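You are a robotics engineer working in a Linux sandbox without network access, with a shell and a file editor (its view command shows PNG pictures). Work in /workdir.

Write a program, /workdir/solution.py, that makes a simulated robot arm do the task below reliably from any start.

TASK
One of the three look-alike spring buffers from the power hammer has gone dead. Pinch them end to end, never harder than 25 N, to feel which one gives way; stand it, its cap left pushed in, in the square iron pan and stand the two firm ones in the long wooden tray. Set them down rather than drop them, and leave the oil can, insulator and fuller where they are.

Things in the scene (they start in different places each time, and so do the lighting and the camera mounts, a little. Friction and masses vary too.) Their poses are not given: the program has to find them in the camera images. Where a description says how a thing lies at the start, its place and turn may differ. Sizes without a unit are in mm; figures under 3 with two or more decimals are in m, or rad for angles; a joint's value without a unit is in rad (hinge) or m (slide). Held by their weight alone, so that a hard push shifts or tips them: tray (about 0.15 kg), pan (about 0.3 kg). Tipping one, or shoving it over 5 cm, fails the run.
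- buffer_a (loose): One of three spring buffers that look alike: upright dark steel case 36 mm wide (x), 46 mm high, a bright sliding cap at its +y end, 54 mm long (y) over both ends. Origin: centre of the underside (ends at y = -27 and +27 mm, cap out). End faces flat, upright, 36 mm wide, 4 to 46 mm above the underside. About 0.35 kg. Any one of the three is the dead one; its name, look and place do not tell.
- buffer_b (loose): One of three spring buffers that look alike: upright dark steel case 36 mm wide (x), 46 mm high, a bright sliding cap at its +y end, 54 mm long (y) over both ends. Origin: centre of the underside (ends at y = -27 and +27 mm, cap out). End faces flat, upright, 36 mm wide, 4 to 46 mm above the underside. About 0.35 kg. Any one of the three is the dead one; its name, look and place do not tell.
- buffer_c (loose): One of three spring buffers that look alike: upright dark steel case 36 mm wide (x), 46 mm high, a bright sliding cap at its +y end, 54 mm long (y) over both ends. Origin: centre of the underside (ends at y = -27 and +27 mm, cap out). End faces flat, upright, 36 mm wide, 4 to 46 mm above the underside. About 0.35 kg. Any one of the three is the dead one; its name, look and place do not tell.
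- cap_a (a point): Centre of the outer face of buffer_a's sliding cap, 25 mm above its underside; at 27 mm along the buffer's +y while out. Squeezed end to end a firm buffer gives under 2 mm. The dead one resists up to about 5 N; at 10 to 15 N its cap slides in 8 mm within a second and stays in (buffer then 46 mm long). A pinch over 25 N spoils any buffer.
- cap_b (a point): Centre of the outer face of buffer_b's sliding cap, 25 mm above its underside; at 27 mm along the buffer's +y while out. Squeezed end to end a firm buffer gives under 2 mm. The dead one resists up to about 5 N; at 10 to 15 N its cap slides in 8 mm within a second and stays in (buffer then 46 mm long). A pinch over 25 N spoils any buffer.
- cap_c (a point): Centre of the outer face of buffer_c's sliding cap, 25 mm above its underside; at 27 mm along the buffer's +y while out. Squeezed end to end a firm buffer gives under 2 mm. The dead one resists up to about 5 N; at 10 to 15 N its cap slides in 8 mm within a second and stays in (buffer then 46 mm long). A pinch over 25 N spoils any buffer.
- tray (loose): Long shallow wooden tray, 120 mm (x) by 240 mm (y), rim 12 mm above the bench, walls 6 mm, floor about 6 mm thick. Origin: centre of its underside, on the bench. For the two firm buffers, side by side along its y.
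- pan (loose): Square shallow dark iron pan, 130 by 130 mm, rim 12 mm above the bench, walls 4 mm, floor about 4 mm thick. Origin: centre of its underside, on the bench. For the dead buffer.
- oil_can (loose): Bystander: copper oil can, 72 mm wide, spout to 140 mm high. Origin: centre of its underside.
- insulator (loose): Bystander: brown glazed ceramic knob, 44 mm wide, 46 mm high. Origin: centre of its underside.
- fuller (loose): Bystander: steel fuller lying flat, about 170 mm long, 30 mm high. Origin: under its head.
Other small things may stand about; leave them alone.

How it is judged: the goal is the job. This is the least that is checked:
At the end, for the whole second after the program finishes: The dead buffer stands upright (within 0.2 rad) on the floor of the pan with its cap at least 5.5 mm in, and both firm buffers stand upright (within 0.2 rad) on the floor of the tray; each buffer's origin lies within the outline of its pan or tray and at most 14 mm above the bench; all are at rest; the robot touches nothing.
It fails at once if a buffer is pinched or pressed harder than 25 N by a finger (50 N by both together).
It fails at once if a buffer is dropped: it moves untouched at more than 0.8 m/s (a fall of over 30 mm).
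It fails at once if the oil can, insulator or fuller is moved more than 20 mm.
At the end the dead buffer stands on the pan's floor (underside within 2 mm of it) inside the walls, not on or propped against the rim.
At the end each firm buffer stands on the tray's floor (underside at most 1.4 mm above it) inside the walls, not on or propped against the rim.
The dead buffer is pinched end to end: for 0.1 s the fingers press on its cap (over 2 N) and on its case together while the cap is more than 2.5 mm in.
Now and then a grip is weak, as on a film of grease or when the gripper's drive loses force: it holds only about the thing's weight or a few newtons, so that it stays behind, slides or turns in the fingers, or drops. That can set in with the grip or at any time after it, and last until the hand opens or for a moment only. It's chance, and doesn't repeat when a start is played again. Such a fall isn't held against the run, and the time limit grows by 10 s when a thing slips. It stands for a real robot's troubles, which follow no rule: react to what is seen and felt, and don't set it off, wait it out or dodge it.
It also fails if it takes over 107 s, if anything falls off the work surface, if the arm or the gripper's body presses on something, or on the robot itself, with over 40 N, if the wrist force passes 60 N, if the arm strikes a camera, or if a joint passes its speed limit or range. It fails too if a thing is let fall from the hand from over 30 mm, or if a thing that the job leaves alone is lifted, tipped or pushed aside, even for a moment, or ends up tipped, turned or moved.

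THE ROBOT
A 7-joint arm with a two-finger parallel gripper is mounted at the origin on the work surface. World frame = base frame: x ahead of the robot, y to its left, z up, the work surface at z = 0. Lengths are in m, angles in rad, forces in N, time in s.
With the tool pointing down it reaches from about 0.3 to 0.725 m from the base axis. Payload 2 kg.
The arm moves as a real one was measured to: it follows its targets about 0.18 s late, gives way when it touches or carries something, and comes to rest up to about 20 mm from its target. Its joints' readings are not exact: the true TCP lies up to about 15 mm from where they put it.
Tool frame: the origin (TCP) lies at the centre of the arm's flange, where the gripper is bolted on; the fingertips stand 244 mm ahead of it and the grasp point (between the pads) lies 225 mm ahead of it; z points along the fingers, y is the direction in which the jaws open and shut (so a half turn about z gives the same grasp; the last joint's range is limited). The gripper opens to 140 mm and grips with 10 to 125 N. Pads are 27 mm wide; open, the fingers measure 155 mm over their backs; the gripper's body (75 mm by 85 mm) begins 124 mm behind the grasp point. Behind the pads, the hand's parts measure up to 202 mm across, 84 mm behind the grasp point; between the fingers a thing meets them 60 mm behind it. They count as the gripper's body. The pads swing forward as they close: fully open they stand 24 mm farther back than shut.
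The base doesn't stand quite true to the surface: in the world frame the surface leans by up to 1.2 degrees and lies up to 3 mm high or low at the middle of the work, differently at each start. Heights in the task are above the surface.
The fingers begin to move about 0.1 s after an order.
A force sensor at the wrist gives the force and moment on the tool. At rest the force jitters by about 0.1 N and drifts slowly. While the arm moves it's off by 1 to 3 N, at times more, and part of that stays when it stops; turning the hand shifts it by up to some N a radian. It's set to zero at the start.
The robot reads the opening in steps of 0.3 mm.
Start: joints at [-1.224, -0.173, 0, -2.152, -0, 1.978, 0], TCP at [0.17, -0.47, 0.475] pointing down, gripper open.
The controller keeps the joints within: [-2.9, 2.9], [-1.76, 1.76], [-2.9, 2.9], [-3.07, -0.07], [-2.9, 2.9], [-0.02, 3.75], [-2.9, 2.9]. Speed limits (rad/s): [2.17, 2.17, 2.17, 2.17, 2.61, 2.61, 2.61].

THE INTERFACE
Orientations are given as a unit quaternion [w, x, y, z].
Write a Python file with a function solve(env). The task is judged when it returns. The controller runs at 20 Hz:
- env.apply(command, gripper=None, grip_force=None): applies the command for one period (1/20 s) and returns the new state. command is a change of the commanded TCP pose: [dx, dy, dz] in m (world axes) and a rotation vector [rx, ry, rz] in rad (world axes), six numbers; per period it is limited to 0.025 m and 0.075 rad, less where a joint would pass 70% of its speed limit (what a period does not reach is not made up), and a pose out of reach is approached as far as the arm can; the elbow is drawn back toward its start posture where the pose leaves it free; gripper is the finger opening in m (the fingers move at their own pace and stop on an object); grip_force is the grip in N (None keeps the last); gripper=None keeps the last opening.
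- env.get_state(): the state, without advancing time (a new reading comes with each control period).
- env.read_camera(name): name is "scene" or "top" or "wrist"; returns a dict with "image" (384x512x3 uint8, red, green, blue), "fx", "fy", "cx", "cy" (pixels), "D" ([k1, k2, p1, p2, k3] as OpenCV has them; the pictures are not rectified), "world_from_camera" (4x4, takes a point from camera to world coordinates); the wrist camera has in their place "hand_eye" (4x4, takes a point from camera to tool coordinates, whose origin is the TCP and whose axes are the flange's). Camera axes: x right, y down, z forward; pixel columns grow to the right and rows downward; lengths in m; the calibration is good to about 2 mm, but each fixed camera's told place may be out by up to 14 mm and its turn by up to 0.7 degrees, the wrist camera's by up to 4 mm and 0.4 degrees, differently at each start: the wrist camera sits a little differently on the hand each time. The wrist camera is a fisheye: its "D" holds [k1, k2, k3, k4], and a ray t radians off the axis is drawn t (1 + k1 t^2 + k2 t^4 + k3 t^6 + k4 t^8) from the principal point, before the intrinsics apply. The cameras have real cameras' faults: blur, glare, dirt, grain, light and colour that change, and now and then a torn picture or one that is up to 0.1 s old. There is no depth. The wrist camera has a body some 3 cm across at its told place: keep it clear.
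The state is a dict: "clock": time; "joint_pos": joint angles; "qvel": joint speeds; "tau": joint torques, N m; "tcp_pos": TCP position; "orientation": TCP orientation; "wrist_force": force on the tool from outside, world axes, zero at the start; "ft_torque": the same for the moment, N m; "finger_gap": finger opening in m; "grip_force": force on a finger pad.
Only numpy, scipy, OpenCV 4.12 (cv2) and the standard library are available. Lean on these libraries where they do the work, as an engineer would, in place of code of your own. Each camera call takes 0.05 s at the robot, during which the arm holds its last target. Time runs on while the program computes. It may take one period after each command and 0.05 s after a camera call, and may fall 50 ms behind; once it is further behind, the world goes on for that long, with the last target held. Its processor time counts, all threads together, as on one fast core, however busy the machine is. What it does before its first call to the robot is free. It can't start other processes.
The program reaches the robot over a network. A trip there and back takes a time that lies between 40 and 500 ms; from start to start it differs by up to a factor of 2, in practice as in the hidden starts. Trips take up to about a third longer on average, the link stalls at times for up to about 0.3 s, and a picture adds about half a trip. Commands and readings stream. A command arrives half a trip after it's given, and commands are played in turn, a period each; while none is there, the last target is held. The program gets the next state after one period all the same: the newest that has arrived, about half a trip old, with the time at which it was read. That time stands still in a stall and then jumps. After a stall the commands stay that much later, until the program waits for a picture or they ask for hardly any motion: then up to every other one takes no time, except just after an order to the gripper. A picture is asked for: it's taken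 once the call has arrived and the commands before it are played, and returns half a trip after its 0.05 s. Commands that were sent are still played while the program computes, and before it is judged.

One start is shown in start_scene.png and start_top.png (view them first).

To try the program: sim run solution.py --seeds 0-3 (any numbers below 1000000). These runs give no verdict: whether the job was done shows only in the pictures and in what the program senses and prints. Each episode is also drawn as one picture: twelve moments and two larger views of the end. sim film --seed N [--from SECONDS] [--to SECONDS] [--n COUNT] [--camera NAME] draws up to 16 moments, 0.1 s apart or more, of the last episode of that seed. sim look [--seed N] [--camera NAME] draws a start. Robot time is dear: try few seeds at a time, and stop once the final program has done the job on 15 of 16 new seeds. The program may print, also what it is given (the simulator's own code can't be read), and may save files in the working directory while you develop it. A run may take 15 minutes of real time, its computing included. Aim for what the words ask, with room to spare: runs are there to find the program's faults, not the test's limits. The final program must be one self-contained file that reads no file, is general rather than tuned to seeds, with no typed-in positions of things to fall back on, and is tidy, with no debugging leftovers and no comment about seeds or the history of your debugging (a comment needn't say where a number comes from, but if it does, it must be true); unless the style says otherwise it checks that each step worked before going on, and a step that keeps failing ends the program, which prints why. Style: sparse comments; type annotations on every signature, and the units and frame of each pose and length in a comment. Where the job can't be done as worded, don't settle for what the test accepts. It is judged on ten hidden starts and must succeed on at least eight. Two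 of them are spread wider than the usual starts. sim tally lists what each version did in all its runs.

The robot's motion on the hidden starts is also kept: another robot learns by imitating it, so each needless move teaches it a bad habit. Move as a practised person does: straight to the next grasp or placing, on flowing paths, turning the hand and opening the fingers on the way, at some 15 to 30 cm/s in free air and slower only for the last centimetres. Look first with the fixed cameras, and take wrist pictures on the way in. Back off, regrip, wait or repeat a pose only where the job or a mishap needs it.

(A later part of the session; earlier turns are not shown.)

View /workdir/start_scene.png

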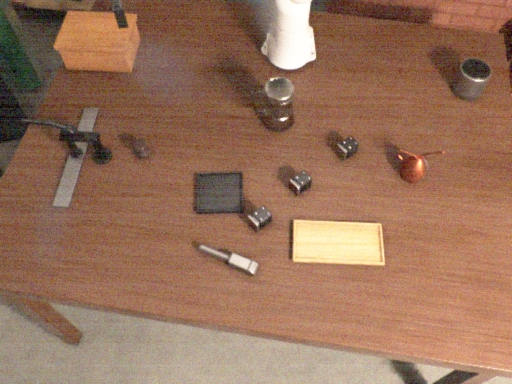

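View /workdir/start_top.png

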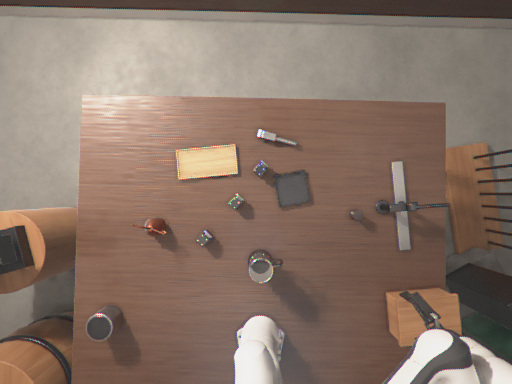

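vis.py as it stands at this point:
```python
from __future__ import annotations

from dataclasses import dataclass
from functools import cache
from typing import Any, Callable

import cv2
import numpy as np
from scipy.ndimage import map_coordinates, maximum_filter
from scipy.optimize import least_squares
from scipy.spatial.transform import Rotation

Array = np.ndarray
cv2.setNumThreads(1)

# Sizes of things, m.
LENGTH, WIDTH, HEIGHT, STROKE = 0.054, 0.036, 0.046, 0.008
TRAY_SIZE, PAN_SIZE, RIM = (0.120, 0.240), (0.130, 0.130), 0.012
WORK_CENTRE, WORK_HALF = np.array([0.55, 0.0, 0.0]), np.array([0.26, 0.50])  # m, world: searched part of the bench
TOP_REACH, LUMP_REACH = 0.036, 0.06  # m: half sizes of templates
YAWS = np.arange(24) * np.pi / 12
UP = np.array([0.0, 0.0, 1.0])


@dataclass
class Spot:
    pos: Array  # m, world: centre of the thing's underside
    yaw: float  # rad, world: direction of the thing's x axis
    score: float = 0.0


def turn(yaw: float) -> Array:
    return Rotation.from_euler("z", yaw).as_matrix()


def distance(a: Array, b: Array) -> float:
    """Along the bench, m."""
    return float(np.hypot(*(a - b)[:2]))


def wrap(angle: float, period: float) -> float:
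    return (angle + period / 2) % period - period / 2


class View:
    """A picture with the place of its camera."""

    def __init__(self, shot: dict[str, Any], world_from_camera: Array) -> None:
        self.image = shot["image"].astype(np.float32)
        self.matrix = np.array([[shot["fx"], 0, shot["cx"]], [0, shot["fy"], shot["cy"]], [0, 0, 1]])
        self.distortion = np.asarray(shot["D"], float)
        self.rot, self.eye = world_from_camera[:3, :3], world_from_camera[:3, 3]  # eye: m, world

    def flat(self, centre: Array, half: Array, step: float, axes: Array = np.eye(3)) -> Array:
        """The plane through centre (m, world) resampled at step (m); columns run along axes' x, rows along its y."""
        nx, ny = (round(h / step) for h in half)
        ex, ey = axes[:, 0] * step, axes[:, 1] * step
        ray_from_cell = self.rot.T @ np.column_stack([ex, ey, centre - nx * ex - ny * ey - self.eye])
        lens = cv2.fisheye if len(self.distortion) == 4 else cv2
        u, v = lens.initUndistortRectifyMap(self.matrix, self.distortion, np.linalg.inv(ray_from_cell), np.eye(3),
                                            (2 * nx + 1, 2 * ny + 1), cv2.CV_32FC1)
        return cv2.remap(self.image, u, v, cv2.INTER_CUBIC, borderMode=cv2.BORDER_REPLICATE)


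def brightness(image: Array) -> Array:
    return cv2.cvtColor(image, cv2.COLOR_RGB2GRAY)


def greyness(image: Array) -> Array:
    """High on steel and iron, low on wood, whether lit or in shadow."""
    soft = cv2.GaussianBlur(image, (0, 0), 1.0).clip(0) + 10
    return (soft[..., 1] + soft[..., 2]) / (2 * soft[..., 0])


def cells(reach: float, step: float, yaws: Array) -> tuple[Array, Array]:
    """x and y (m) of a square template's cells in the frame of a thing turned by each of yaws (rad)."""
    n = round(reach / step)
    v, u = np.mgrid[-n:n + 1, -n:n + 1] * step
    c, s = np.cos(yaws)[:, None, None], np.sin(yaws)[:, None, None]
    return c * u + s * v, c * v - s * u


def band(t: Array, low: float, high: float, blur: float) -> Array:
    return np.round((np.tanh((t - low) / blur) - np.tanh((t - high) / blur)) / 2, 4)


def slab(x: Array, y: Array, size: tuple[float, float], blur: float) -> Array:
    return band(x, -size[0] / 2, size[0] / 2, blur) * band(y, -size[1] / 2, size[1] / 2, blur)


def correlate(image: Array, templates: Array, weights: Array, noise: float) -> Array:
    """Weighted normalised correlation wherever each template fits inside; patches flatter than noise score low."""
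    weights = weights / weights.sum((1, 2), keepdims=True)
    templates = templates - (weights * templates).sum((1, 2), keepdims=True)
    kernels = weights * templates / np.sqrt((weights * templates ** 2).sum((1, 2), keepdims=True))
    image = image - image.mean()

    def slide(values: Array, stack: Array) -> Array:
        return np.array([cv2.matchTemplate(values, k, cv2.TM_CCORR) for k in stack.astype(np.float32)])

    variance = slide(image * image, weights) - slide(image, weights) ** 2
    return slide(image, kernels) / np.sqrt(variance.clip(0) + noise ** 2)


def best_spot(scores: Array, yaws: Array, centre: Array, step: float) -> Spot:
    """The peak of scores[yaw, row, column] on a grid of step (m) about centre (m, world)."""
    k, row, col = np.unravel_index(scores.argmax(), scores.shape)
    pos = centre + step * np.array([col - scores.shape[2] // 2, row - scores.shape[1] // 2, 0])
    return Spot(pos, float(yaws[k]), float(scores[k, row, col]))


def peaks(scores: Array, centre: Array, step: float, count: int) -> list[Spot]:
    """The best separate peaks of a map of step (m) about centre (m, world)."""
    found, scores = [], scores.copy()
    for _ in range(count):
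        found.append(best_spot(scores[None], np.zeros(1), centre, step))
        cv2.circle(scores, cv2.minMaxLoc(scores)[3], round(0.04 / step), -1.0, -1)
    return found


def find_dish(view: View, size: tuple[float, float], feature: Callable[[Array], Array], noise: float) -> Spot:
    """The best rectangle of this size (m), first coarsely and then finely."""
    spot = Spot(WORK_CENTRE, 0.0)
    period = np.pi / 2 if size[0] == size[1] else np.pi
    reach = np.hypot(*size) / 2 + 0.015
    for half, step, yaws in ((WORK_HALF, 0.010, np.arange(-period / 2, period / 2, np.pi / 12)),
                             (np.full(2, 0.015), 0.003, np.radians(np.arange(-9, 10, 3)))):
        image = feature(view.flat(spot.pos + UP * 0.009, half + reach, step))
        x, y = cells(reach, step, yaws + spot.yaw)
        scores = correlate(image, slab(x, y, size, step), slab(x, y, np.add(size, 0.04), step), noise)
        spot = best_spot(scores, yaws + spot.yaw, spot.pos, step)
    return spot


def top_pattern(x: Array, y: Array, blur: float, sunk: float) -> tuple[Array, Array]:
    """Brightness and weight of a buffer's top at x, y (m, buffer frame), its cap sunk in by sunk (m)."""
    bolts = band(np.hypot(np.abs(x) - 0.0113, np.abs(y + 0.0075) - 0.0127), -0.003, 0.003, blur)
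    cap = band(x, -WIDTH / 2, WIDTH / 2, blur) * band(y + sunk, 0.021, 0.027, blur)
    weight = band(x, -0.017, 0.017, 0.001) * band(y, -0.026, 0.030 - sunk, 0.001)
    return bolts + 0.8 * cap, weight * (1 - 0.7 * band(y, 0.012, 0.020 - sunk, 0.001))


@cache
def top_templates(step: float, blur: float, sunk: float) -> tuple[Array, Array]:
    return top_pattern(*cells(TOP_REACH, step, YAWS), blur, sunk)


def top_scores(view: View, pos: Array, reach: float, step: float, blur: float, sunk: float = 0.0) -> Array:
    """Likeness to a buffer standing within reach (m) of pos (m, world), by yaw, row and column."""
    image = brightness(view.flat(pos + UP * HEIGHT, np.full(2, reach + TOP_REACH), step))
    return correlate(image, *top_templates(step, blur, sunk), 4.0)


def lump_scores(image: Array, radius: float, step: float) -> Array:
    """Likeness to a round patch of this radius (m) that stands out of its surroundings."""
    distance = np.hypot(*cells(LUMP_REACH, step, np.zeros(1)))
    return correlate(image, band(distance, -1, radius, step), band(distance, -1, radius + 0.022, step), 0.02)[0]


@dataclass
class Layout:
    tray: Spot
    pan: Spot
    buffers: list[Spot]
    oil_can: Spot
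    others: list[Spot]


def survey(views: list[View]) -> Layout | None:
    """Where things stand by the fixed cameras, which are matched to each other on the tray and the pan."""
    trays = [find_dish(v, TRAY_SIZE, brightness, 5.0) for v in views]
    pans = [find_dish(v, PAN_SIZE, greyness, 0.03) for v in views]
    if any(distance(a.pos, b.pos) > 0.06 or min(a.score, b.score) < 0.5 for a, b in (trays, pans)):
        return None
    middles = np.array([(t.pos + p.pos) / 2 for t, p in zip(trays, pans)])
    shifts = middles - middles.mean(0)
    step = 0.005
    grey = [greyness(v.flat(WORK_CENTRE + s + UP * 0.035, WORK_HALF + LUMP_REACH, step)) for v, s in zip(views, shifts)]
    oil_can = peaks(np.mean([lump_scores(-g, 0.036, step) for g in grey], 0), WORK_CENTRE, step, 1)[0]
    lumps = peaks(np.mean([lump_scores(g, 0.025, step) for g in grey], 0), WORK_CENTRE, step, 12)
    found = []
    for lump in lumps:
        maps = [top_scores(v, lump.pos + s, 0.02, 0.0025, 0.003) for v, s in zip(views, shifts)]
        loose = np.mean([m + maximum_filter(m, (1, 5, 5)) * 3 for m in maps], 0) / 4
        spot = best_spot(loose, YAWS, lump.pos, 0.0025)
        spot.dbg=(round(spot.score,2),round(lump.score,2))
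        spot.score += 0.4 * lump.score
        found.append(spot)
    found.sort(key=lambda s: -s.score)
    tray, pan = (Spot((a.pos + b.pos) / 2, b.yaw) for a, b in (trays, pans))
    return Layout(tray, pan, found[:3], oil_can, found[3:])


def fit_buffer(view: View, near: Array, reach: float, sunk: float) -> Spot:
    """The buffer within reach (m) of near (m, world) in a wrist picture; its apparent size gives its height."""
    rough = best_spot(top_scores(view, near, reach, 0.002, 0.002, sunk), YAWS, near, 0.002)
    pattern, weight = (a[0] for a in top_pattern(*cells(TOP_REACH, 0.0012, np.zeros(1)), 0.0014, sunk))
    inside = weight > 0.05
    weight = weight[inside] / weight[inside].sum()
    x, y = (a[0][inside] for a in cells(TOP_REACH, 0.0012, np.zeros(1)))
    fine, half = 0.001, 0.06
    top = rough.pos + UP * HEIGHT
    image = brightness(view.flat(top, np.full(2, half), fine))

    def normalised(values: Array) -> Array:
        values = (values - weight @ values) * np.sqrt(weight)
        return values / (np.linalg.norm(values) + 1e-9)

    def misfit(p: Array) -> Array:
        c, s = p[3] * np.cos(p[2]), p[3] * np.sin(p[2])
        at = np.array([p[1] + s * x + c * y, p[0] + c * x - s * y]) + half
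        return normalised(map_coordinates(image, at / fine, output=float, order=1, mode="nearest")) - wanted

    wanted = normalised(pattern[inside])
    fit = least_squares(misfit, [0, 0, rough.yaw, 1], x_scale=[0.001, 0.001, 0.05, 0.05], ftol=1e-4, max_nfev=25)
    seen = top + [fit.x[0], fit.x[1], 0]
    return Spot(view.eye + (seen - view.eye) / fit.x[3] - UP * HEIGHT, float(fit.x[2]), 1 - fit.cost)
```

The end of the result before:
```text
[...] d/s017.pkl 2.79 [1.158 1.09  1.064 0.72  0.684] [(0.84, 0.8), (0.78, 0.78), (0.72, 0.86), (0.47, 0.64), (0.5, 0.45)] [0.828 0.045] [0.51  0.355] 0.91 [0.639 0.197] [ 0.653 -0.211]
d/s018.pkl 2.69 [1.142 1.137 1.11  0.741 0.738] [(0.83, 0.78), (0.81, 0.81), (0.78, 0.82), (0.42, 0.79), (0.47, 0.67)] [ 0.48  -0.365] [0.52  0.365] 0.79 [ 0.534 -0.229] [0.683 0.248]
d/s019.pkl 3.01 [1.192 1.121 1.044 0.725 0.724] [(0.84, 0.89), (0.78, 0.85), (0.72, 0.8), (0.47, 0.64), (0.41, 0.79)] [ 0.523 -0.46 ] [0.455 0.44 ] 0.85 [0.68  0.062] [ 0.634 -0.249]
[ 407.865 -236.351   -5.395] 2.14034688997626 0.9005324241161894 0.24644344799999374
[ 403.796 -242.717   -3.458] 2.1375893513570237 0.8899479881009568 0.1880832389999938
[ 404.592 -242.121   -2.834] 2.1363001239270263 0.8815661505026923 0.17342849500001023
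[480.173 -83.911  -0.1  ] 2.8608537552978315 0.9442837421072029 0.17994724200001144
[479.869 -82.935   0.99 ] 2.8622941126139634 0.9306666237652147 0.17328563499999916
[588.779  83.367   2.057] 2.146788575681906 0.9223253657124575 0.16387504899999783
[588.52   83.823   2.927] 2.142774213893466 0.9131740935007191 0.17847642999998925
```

```bash
cd /workdir; python3 - <<'E'
s=open('vis.py').read()
a=s.index('def correlate(');b=s.index('def best_spot(')
s=s[:a]+'''class Matcher:
    """Weighted normalised correlation with a stack of square templates, for pictures of one shape."""

    def __init__(self, templates: Array, weights: Array, shape: tuple[int, int]) -> None:
        weights = weights / weights.sum((1, 2), keepdims=True)
        templates = templates - (weights * templates).sum((1, 2), keepdims=True)
        kernels = weights * templates / np.sqrt((weights * templates ** 2).sum((1, 2), keepdims=True))
        self.size = [fft.next_fast_len(n, True) for n in shape]
        self.rows, self.columns = (n - templates.shape[1] + 1 for n in shape)
        self.kernels, self.weights = (fft.rfft2(a.astype(np.float32), self.size).conj() for a in (kernels, weights))

    def __call__(self, image: Array, noise: float) -> Array:
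        """Scores by template, row and column; patches flatter than noise score low."""
        image = image - image.mean()
        plain, squared = fft.rfft2([image, image * image], self.size)
        match, mean, power = (fft.irfft2(product, self.size)[:, :self.rows, :self.columns]
                              for product in (plain * self.kernels, plain * self.weights, squared * self.weights))
        return match / np.sqrt((power - mean ** 2).clip(0) + noise ** 2)


'''+s[b:]
s=s.replace("from scipy.ndimage","from scipy import fft\nfrom scipy.ndimage")
a=s.index('def find_dish(');b=s.index('def top_pattern(')
s=s[:a]+'''def find_dish(view: View, size: tuple[float, float], feature: Callable[[Array], Array], noise: float) -> Spot:
    """The best rectangle of this size (m), first coarsely and then finely."""
    spot = Spot(WORK_CENTRE, 0.0)
    period = np.pi / 2 if size[0] == size[1] else np.pi
    reach = np.hypot(*size) / 2 + 0.012
    for half, step, yaws in ((WORK_HALF, 0.012, np.arange(0, period, np.pi / 12)),
                             (np.full(2, 0.016), 0.004, np.radians(np.arange(-9, 10, 3)))):
        image = feature(view.flat(spot.pos + UP * 0.009, half + reach, step))
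        x, y = cells(reach, step, yaws + spot.yaw)
        matcher = Matcher(slab(x, y, size, step), slab(x, y, np.add(size, 0.04), step), image.shape)
        spot = best_spot(matcher(image, noise), yaws + spot.yaw, spot.pos, step)
    return spot


'''+s[b:]
a=s.index('@cache');b=s.index('@dataclass\nclass Layout')
s=s[:a]+'''@cache
def top_matcher(step: float, sunk: float, shape: tuple[int, int]) -> Matcher:
    return Matcher(*top_pattern(*cells(TOP_REACH, step, YAWS), 0.003, sunk), shape)


def top_scores(view: View, pos: Array, reach: float, sunk: float = 0.0) -> Array:
    """Likeness to a buffer standing within reach (m) of pos (m, world), by yaw, row and column."""
    image = brightness(view.flat(pos + UP * HEIGHT, np.full(2, reach + TOP_REACH), TOP_STEP))
    return top_matcher(TOP_STEP, sunk, image.shape)(image, 4.0)


def lump_scores(image: Array, radius: float, step: float) -> Array:
    """Likeness to a round patch of this radius (m) that stands out of its surroundings."""
    out = np.hypot(*cells(LUMP_REACH, step, np.zeros(1)))
    return Matcher(band(out, -1, radius, step), band(out, -1, radius + 0.022, step), image.shape)(image, 0.02)[0]


'''+s[b:]
s=s.replace("top_matcher(step: float, sunk","top_matcher(sunk").replace("cells(TOP_REACH, step, YAWS)","cells(TOP_REACH, TOP_STEP, YAWS)").replace("top_matcher(TOP_STEP, ","top_matcher(")
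s=s.replace("TOP_REACH, LUMP_REACH = 0.036, 0.06","TOP_STEP = 0.0025\nTOP_REACH, LUMP_REACH = 0.035, 0.06")
s=s.replace("0.02, 0.0025, 0.003)","0.02)").replace("YAWS, lump.pos, 0.0025","YAWS, lump.pos, TOP_STEP").replace("reach, 0.002, 0.002, sunk), YAWS, near, 0.002","reach, sunk), YAWS, near, TOP_STEP")
s=s.replace("""    v, u = np.mgrid[-n:n + 1, -n:n + 1] * step
    c, s = np.cos(yaws)[:, None, None], np.sin(yaws)[:, None, None]""","""    v, u = np.float32(np.mgrid[-n:n + 1, -n:n + 1] * step)
    c, s = np.float32([np.cos(yaws), np.sin(yaws)])[..., None, None]""")
s=s.replace("np.add(size, 0.04)","(size[0] + 0.04, size[1] + 0.04)")
open('vis.py','w').write(s)
E
python3 -m cProfile -s tottime t2.py | cut -c1-170 | head -55
```

```text
d/s000.pkl 0.46 [1.149 1.093 1.058 0.711 0.69 ] [(0.82, 0.81), (0.82, 0.69), (0.76, 0.74), (0.47, 0.6), (0.53, 0.4)] [0.713 0.072] [0.465 0.41 ] 0.61 [ 0.596 -0.244] [0.6
d/s001.pkl 0.10 [1.124 1.103 1.031 0.766 0.746] [(0.78, 0.85), (0.79, 0.78), (0.69, 0.85), (0.48, 0.72), (0.45, 0.74)] [ 0.505 -0.465] [0.45 0.38] 0.86 [ 0.71 -0.04] [0.6
d/s002.pkl 0.09 [1.079 1.021 1.02  0.733 0.684] [(0.76, 0.79), (0.75, 0.69), (0.73, 0.73), (0.49, 0.61), (0.49, 0.49)] [0.79  0.087] [0.525 0.375] 0.83 [0.66  0.102] [ 0.
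d/s003.pkl 0.10 [1.218 1.169 1.051 0.743 0.713] [(0.87, 0.86), (0.83, 0.84), (0.75, 0.76), (0.46, 0.7), (0.49, 0.56)] [0.815 0.068] [0.425 0.365] 0.78 [0.546 0.27 ] [ 0.7
d/s004.pkl 0.09 [1.196 1.096 1.069 0.711 0.711] [(0.84, 0.88), (0.75, 0.86), (0.75, 0.79), (0.43, 0.71), (0.48, 0.59)] [ 0.438 -0.378] [0.49 0.41] 0.85 [0.638 0.278] [ 0.
d/s005.pkl 0.11 [1.084 1.067 1.004 0.727 0.689] [(0.74, 0.85), (0.74, 0.81), (0.69, 0.79), (0.46, 0.66), (0.49, 0.5)] [0.807 0.045] [0.4   0.355] 0.84 [ 0.612 -0.07 ] [0.
d/s006.pkl 0.10 [1.12  1.085 1.046 0.696 0.693] [(0.84, 0.69), (0.81, 0.68), (0.76, 0.72), (0.45, 0.62), (0.47, 0.55)] [0.775 0.017] [0.46  0.395] 0.68 [0.682 0.152] [ 0.
d/s007.pkl 0.10 [1.042 1.01  0.982 0.743 0.718] [(0.73, 0.78), (0.73, 0.7), (0.71, 0.69), (0.46, 0.7), (0.41, 0.76)] [ 0.503 -0.465] [0.41 0.39] 0.55 [0.658 0.088] [ 0.64
d/s008.pkl 0.11 [1.216 1.156 1.156 0.769 0.749] [(0.9, 0.8), (0.81, 0.87), (0.84, 0.79), (0.46, 0.77), (0.48, 0.66)] [ 0.463 -0.395] [0.515 0.35 ] 0.75 [ 0.672 -0.094] [0
d/s009.pkl 0.11 [1.232 1.201 1.116 0.751 0.723] [(0.88, 0.89), (0.85, 0.87), (0.8, 0.78), (0.42, 0.82), (0.47, 0.64)] [ 0.433 -0.393] [0.485 0.39 ] 0.77 [ 0.686 -0.216] [
d/s010.pkl 0.10 [1.146 1.098 1.043 0.718 0.713] [(0.83, 0.8), (0.8, 0.76), (0.74, 0.75), (0.46, 0.66), (0.48, 0.59)] [0.75  0.083] [0.45  0.425] 0.8 [0.51  0.244] [ 0.602
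d/s011.pkl 0.10 [1.218 1.145 1.094 0.735 0.662] [(0.9, 0.79), (0.85, 0.74), (0.77, 0.8), (0.47, 0.66), (0.37, 0.73)] [ 0.52  -0.473] [0.465 0.42 ] 0.79 [ 0.71  -0.046] [0
d/s012.pkl 0.11 [1.215 1.185 1.1   0.757 0.712] [(0.88, 0.84), (0.89, 0.75), (0.78, 0.79), (0.48, 0.68), (0.47, 0.62)] [ 0.515 -0.477] [0.445 0.315] 0.58 [0.606 0.098] [ 
d/s013.pkl 0.11 [1.164 1.154 1.129 0.735 0.714] [(0.83, 0.84), (0.81, 0.87), (0.81, 0.81), (0.48, 0.63), (0.47, 0.6)] [0.783 0.07 ] [0.49 0.42] 0.8 [ 0.694 -0.166] [0.61 
d/s014.pkl 0.11 [1.12  1.048 1.048 0.75  0.631] [(0.8, 0.8), (0.77, 0.68), (0.73, 0.78), (0.5, 0.62), (0.46, 0.42)] [ 0.53 -0.47] [0.53 0.42] 0.77 [0.626 0.174] [ 0.676 -
d/s015.pkl 0.08 [1.128 1.108 1.016 0.731 0.701] [(0.81, 0.79), (0.8, 0.78), (0.71, 0.77), (0.47, 0.66), (0.45, 0.62)] [ 0.52  -0.478] [0.45  0.375] 0.74 [ 0.59  -0.076] [
d/s016.pkl 0.08 [1.083 1.056 1.027 0.715 0.701] [(0.77, 0.78), (0.73, 0.82), (0.8, 0.57), (0.48, 0.6), (0.47, 0.57)] [ 0.505 -0.47 ] [0.505 0.385] 0.58 [ 0.52  -0.184] [0
d/s017.pkl 0.08 [1.148 1.109 1.076 0.718 0.679] [(0.82, 0.81), (0.79, 0.79), (0.73, 0.86), (0.46, 0.63), (0.5, 0.45)] [0.828 0.045] [0.51  0.355] 0.91 [0.638 0.196] [ 0.6
d/s018.pkl 0.09 [1.149 1.132 1.111 0.727 0.705] [(0.84, 0.77), (0.81, 0.81), (0.78, 0.82), (0.42, 0.78), (0.45, 0.63)] [ 0.48  -0.365] [0.52  0.365] 0.79 [ 0.532 -0.23 ] 
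d/s019.pkl 0.09 [1.187 1.115 1.04  0.73  0.729] [(0.83, 0.89), (0.78, 0.84), (0.72, 0.79), (0.41, 0.79), (0.47, 0.65)] [ 0.458 -0.312] [0.455 0.44 ] 0.85 [0.68  0.062] [ 
[ 407.862 -236.343   -5.519] 2.139071535924829 0.9002549242664519 0.2530478349999994
[ 403.769 -242.635   -3.166] 2.1379136792518634 0.8901305029076382 0.01782966899999927
[ 404.564 -242.074   -2.689] 2.1351095548487042 0.8814789537042442 0.017552616000000576
[480.114 -83.912   0.067] 2.863841257932719 0.9450424954748001 0.015032617000000137
[479.808 -82.925   0.98 ] 2.862854872871301 0.9308336287657243 0.01755381999999983
[588.865  83.207   1.635] 2.1499701441553234 0.9232450829411409 0.01727415199999971
[588.485  83.796   2.901] 2.144901752029537 0.9135863218361231 0.01976096300000041
         897652 function calls (879532 primitive calls) in 7.315 seconds

   Ordered by: internal time

   ncalls  tottime  percall  cumtime  percall filename:lineno(function)
       21    0.975    0.046    0.975    0.046 {built-in method _pickle.load}
     2181    0.833    0.000    0.833    0.000 {built-in method scipy.fft._pocketfft.pypocketfft.c2r}
     1001    0.829    0.001    0.829    0.001 {method 'read' of '_io.BufferedReader' objects}
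     1656    0.827    0.000    0.827    0.000 {method 'astype' of 'numpy.ndarray' objects}
    91/88    0.420    0.005    0.445    0.005 {built-in method _imp.create_dynamic}
      505    0.229    0.000    0.229    0.000 {built-in method marshal.loads}
      727    0.217    0.000    1.434    0.002 vis.py:104(__call__)
     1211    0.214    0.000    0.214    0.000 {built-in method scipy.fft._pocketfft.pypocketfft.r2c}
    91/73    0.195    0.002    0.471    0.006 {built-in method _imp.exec_dynamic}
      694    0.177    0.000    0.177    0.000 {remap}
      960    0.086    0.000    0.086    0.000 {built-in method scipy.ndimage._nd_image.min_or_max_filter1d}
    529/1    0.062    0.000    7.321    7.321 {built-in method builtins.exec}
      854    0.057    0.000    0.076    0.000 vis.py:85(band)
      680    0.049    0.000    0.049    0.000 {initUndistortRectifyMap}
      484    0.048    0.000    0.048    0.000 {method 'conj' of 'numpy.ndarray' objects}
     3392    0.040    0.000    0.098    0.000 helper.py:46(_init_nd_shape_and_axes)
       70    0.038    0.001    0.038    0.001 {built-in method posix.listdir}
     3392    0.035    0.000    0.047    0.000 helper.py:145(_fix_shape)
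      694    0.035    0.000    0.353    0.001 vis.py:56(flat)
    23716    0.030    0.000    0.031    0.000 {built-in method builtins.getattr}
  711/673    0.029    0.000    0.102    0.000 {built-in method builtins.__build_class__}
     1027    0.029    0.000    0.059    0.000 _methods.py:117(_mean)
      694    0.028    0.000    0.046    0.000 _linalg.py:557(inv)
```

```bash
cd /workdir; cat > task.py <<'E'


class Failure(Exception):
    pass


def ease(u: float) -> float:
    u = min(max(u, 0.0), 1.0)
    return u * u * (3 - 2 * u)


def hand_rotation(pose: Array) -> Rotation:
    return Rotation.from_euler("ZYX", [pose[3], pose[4], np.pi])


@dataclass
class Stroke:
    change: Array  # of the hand pose: m and rad, world
    start: float  # s
    duration: float  # s


class Arm:
    """A hand pose is [x, y, z, yaw, lean]: the grasp point (m, world), and turns about world z and the jaws' axis (rad)."""

    def __init__(self, env: Any) -> None:
        self.env = env
        self.states = [env.get_state()]
        tool = self.tool()
        self.sent_pos, self.sent_rot = tool[:3, 3], Rotation.from_matrix(tool[:3, :3])  # TCP target: m, world
        self.pose = np.append(self.grasp_point(), self.sent_rot.as_euler("ZYX")[:2])
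        self.opening: float | None = None  # m

    @property
    def state(self) -> dict[str, Any]:
        return self.states[-1]

    def tool(self) -> Array:
        """Measured world_from_tool, m."""
        frame = np.eye(4)
        frame[:3, :3] = Rotation.from_quat(self.state["orientation"], scalar_first=True).as_matrix()
        frame[:3, 3] = self.state["tcp_pos"]
        return frame

    def grasp_point(self) -> Array:
        """As measured: m, world."""
        return (self.tool() @ [0, 0, GRASP_AHEAD, 1])[:3]

    def recent(self, key: str, count: int) -> Array:
        return np.array([s[key] for s in self.states[-count:]])

    def speed(self) -> float:
        """Of the TCP, m/s; infinite while the readings stand still."""
        clock, pos = self.recent("clock", 3), self.recent("tcp_pos", 3)
        return float(np.linalg.norm(pos[-1] - pos[0]) / (clock[-1] - clock[0])) if clock[-1] > clock[0] else np.inf

    def lift_force(self) -> float:
        """Upward force on the hand, N."""
        return float(np.median(self.recent("wrist_force", 3)[:, 2]))

    def step(self, pose: Array | None = None, lead: Array | float = 0.0) -> None:
        if pose is not None:
            self.pose = pose
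        target = self.pose + lead
        rot = hand_rotation(target)
        move = target[:3] - rot.apply([0, 0, GRASP_AHEAD]) - self.sent_pos
        spin = (rot * self.sent_rot.inv()).as_rotvec()
        move *= 0.022 / max(np.linalg.norm(move), 0.022)
        spin *= 0.07 / max(np.linalg.norm(spin), 0.07)
        self.sent_pos, self.sent_rot = self.sent_pos + move, Rotation.from_rotvec(spin) * self.sent_rot
        self.states.append(self.env.apply(np.append(move, spin), self.opening, GRIP))

    def wait(self, done: Callable[[], bool], limit: float) -> bool:
        """Holds the pose until done, for at most limit (s)."""
        for _ in range(round(limit / PERIOD)):
            if done():
                return True
            self.step()
        return done()

    def play(self, strokes: list[Stroke], stop: Callable[[], bool] = lambda: False) -> bool:
        """Runs overlapping strokes, leading them to make up for the arm's lag; False if stopped."""
        origin = self.pose

        def at(time: float) -> Array:
            return origin + sum(s.change * ease((time - s.start) / s.duration) for s in strokes)

        end = max(s.start + s.duration for s in strokes)
        for time in np.arange(PERIOD, end + 2 * PERIOD, PERIOD):
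            self.step(at(time), (at(time + PERIOD) - at(time - PERIOD)) * LEAD / (2 * PERIOD))
            if stop():
                return False
        return True

    def travel(self, goal: Array, height: float, corner: float = 0.02,
               stop: Callable[[], bool] = lambda: False) -> bool:
        """Arcs to goal (hand pose) at height (m, world), starting down when corner (m) of the way is left."""
        height = max(height, self.pose[2], goal[2])
        rise, fall, across = height - self.pose[2], height - goal[2], (goal - self.pose) * (1 - VERTICAL)
        way = max(float(np.hypot(*across[:2])), 1e-3)
        rise_time, fall_time = (max(0.3 + dz / 0.25, 0.5) for dz in (rise, fall))
        across_time = max(0.25 + way / SPEED, np.abs(across[3:]).max() / TURN_SPEED + 0.25)
        across_start = rise_time * 0.6 * min(rise / 0.02, 1.0)
        fall_start = across_start + across_time * (1 - min(np.sqrt(corner / way / 2.5), 0.5))
        strokes = [Stroke(VERTICAL * rise, 0.0, rise_time), Stroke(across, across_start, across_time)]
        if fall > 0.001:
            strokes.append(Stroke(-VERTICAL * fall, fall_start, fall_time))
        return self.play(strokes, stop)

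    def look(self, camera: str) -> View:
        shot = self.env.read_camera(camera)
        self.states.append(self.env.get_state())
        return View(shot, self.tool() @ shot["hand_eye"] if camera == "wrist" else shot["world_from_camera"])


@dataclass(eq=False)
class Buffer:
    spot: Spot
    dead: bool | None = None
    placed: bool = False


class Job:
    def __init__(self, env: Any) -> None:
        self.arm = Arm(env)
        for _ in range(4):
            layout = survey([self.arm.look("top"), self.arm.look("scene")])
            if layout:
                break
        else:
            raise Failure("the fixed cameras do not show the tray, the pan and three buffers")
        self.layout = layout
        self.buffers = [Buffer(spot) for spot in layout.buffers]
        self.registered = False
        self.free_slots = [-SLOT, SLOT]

    def run(self) -> None:
        while waiting := [b for b in self.buffers if not b.placed]:
            buffer = min(waiting, key=lambda b: distance(b.spot.pos, self.arm.pose[:3]))
            self.approach(buffer)
            self.descend(buffer)
            self.pinch(buffer)
            self.deliver(buffer)
        self.arm.play([Stroke(VERTICAL * 0.08, 0.0, 0.7)])

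    def hand_yaw(self, yaw: float, pos: Array, period: float = np.pi) -> float:
        bearing = float(np.arctan2(pos[1], pos[0]))
        options = self.arm.pose[3] + wrap(yaw - self.arm.pose[3], period) + period * np.arange(-3, 4)
        return float(min(options[np.abs(options - bearing) < 2.3], key=lambda a: abs(a - self.arm.pose[3])))

    def approach(self, buffer: Buffer) -> None:
        arm, spot = self.arm, buffer.spot
        hover = np.array([*spot.pos + UP * (GRASP_HEIGHT + HOVER), self.hand_yaw(spot.yaw, spot.pos), 0.0])
        arm.opening = OPEN if self.registered else 0.11
        arm.travel(hover, hover[2], 0.10)
        arm.step(); arm.step()
        seen = fit_buffer(arm.look("wrist"), spot.pos, 0.035, 0.0)
        print('seen', arm.state['clock'], np.round((seen.pos - spot.pos) * 1e3, 1), round(seen.pos[2]*1e3,1), round(wrap(seen.yaw - spot.yaw, 2*np.pi), 2), round(seen.score, 2), round(arm.speed(),3))
        if seen.score < 0.7:
            raise Failure("not seen")
        if not self.registered:
            shift = seen.pos - spot.pos
            for s in [self.layout.tray, self.layout.pan, *(b.spot for b in self.buffers)]:
                s.pos = s.pos + shift
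            self.registered = True
        buffer.spot = seen

    def descend(self, buffer: Buffer) -> None:
        arm, spot = self.arm, buffer.spot
        goal = np.array([*spot.pos + UP * GRASP_HEIGHT, self.hand_yaw(spot.yaw, spot.pos), 0.0])
        change = goal - arm.pose
        arm.opening = OPEN
        arm.play([Stroke(change * (1 - VERTICAL), 0.0, 0.5), Stroke(change * VERTICAL, 0.1, 1.0)])
        arm.wait(lambda: arm.speed() < 0.01, 1.0)
        print('at', arm.state['clock'], np.round(turn(goal[3]).T @ (arm.grasp_point() - goal[:3]) * 1e3, 1))

    def pinch(self, buffer: Buffer) -> None:
        arm = self.arm
        arm.opening = SHUT
        arm.wait(lambda: False, 1.6)
        print('gap', arm.state['finger_gap'], arm.state['grip_force'])
        buffer.dead = arm.state['finger_gap'] < 0.05
        arm.look("wrist")

    def deliver(self, buffer: Buffer) -> None:
        arm, tray, pan = self.arm, self.layout.tray, self.layout.pan
        if buffer.dead:
            pos, yaw = pan.pos + UP * 0.004, pan.yaw
        else:
            slot = self.free_slots.pop()
            pos, yaw = tray.pos + turn(tray.yaw) @ [0, slot, 0.006], tray.yaw
        above = arm.pose[2] - buffer.spot.pos[2]
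        goal = np.array([*pos + UP * (above + 0.015), self.hand_yaw(yaw, pos, np.pi / 2), 0.0])
        arm.travel(goal, arm.pose[2] + 0.07)
        arm.wait(lambda: False, 0.3)
        base = arm.lift_force()
        for _ in range(60):
            arm.step(arm.pose - VERTICAL * 0.015 * PERIOD)
            if arm.lift_force() > base + 4:
                break
        arm.wait(lambda: False, 0.6)
        print('down', arm.state['clock'], np.round((arm.grasp_point() - pos - UP * above) * 1e3, 1), arm.lift_force() - base)
        arm.opening = OPEN
        arm.wait(lambda: arm.state['finger_gap'] > 0.07, 1.0)
        arm.look("wrist")
        buffer.placed = True


def solve(env: Any) -> None:
    try:
        Job(env).run()
    except Failure as failure:
        print(f"Stopped: {failure}")
E
python3 - <<'E'
s=open('vis.py').read()
s=s.replace("UP = np.array([0.0, 0.0, 1.0])\n","""UP = np.array([0.0, 0.0, 1.0])
VERTICAL = np.array([0.0, 0.0, 1.0, 0.0, 0.0])
PERIOD, LEAD = 0.05, 0.12  # s
SPEED, TURN_SPEED = 0.22, 0.8  # m/s, rad/s
GRASP_AHEAD, GRASP_HEIGHT, HOVER = 0.225, 0.035, 0.065
OPEN, SHUT, GRIP = 0.078, 0.030, 15.0
SLOT = 0.05
""")
open('vis.py','w').write(s)
E
cat > wrap.txt <<'E'


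_solve = solve
def solve(env):
    import pickle, hashlib, traceback
    log, pics = [], []
    class E:
        def get_state(s): return env.get_state()
        def apply(s, c, g=None, f=None):
            st = env.apply(c, g, f); log.append((np.array(c), g, f, st)); return st
        def read_camera(s, n):
            c = env.read_camera(n); pics.append((n, c, env.get_state(), len(log))); return c
    try: _solve(E())
    except Exception: print(traceback.format_exc())
    h = hashlib.md5(pics[0][1]['world_from_camera'].tobytes()).hexdigest()[:6]
    print('log', h)
    pickle.dump((log, pics), open(f'/workdir/e/{h}.pkl', 'wb'))
E
cat > show.py <<'E'
import pickle,sys,numpy as np
from scipy.spatial.transform import Rotation as Ro
np.set_printoptions(precision=1,suppress=True,linewidth=200,floatmode='fixed')
log,pics=pickle.load(open(f'e/{sys.argv[1]}.pkl','rb')); a,b=float(sys.argv[2]),float(sys.argv[3]); k=int(sys.argv[4]) if len(sys.argv)>4 else 1
s=pics[0][2]; p=s['tcp_pos'].copy(); R=Ro.from_quat(s['orientation'],scalar_first=True)
for i,(c,g,f,s) in enumerate(log):
    p=p+c[:3]; R=Ro.from_rotvec(c[3:])*R
    gp=p+R.apply([0,0,.225]); Rm=Ro.from_quat(s['orientation'],scalar_first=True); gm=s['tcp_pos']+Rm.apply([0,0,.225])
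    if any(q[3]==i for q in pics) and a<=s['clock']<=b: print('--pic')
    if a<=s['clock']<=b and i%k==0: print('%.2f'%s['clock'],gp*1e3,(gm-gp)*1e3,'z%.1f'%(gm[2]*1e3),np.degrees((Rm*R.inv()).as_rotvec()),s['wrist_force'],g and round(g*1e3),'%.1f %.1f'%(s['finger_gap']*1e3,s['grip_force']))
E
cat vis.py task.py wrap.txt > dev.py; sim run dev.py --seeds 0-1
```

```text
seed 0: ran (38.61 s, 0.22 s of it while the program computed)
  peaks (forces smoothed over 0.04 s; joint_speed as a share of its limit): {'wrist_N': 15.55, 'joint_speed': 0.38}
  printed:
    seen 3.225 [  9.1 -10.4  -0.5] -0.5 0.04 0.88 0.042
    at 4.7333 [-4.8 -0.6 -2.9]
    gap 0.052452 16.17350399494171
    down 12.1917 [-6.  -6.5  3.2] 8.24552044083858
    seen 15.1917 [ 1.2 -4.   2.4] 1.9 0.06 0.91 0.011
    at 16.65 [-0.6 -2.6 -4.6]
    gap 0.045477000000000004 15.32061517238617
    down 23.525 [-4.   3.3 -4.4] 7.9054440191084865
    seen 27.2917 [ 1.1 -1.  -0.3] -0.8 -0.01 0.94 0.033
    at 28.7833 [-2.8  1.5 -3.4]
    gap 0.052452 16.35919064283371
    down 35.2917 [-5.5 -3.9  0. ] 9.208603648701592
    log 541cd3
seed 1: ran (38.26 s, 0.13 s of it while the program computed)
  peaks (forces smoothed over 0.04 s; joint_speed as a share of its limit): {'wrist_N': 6.76, 'joint_speed': 0.48}
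  printed:
    seen 3.9833 [ -5.9 -19.7   2.2] 2.2 -0.01 0.87 0.036
    at 5.4333 [-2.8 -3.  -2.9]
    gap 0.052452 16.088460087776184
    down 12.475 [-4.8 -5.1 -5.1] 7.670192232166724
    seen 16.0083 [10.7  3.3 -1.8] 0.4 0.02 0.91 0.023
    at 17.45 [-2.1 -1.3 -3.7]
    gap 0.052452 16.003284752368927
    down 23.7417 [-4.  -4.2 -7.3] 5.938275431194006
    seen 26.7917 [ 8.4  3.4 -2.5] -0.3 -0.1 0.94 0.043
    at 28.3 [-1.7 -2.8 -2.8]
    gap 0.045198 15.236073732376099
    down 35.1667 [-4.6  0.9 -7.7] 7.001397850263185
    log d1b04e
seed 0 drawn, picture: /workdir/pics/film_23_0.png
seed 1 drawn, picture: /workdir/pics/film_23_1.png
2 run
```

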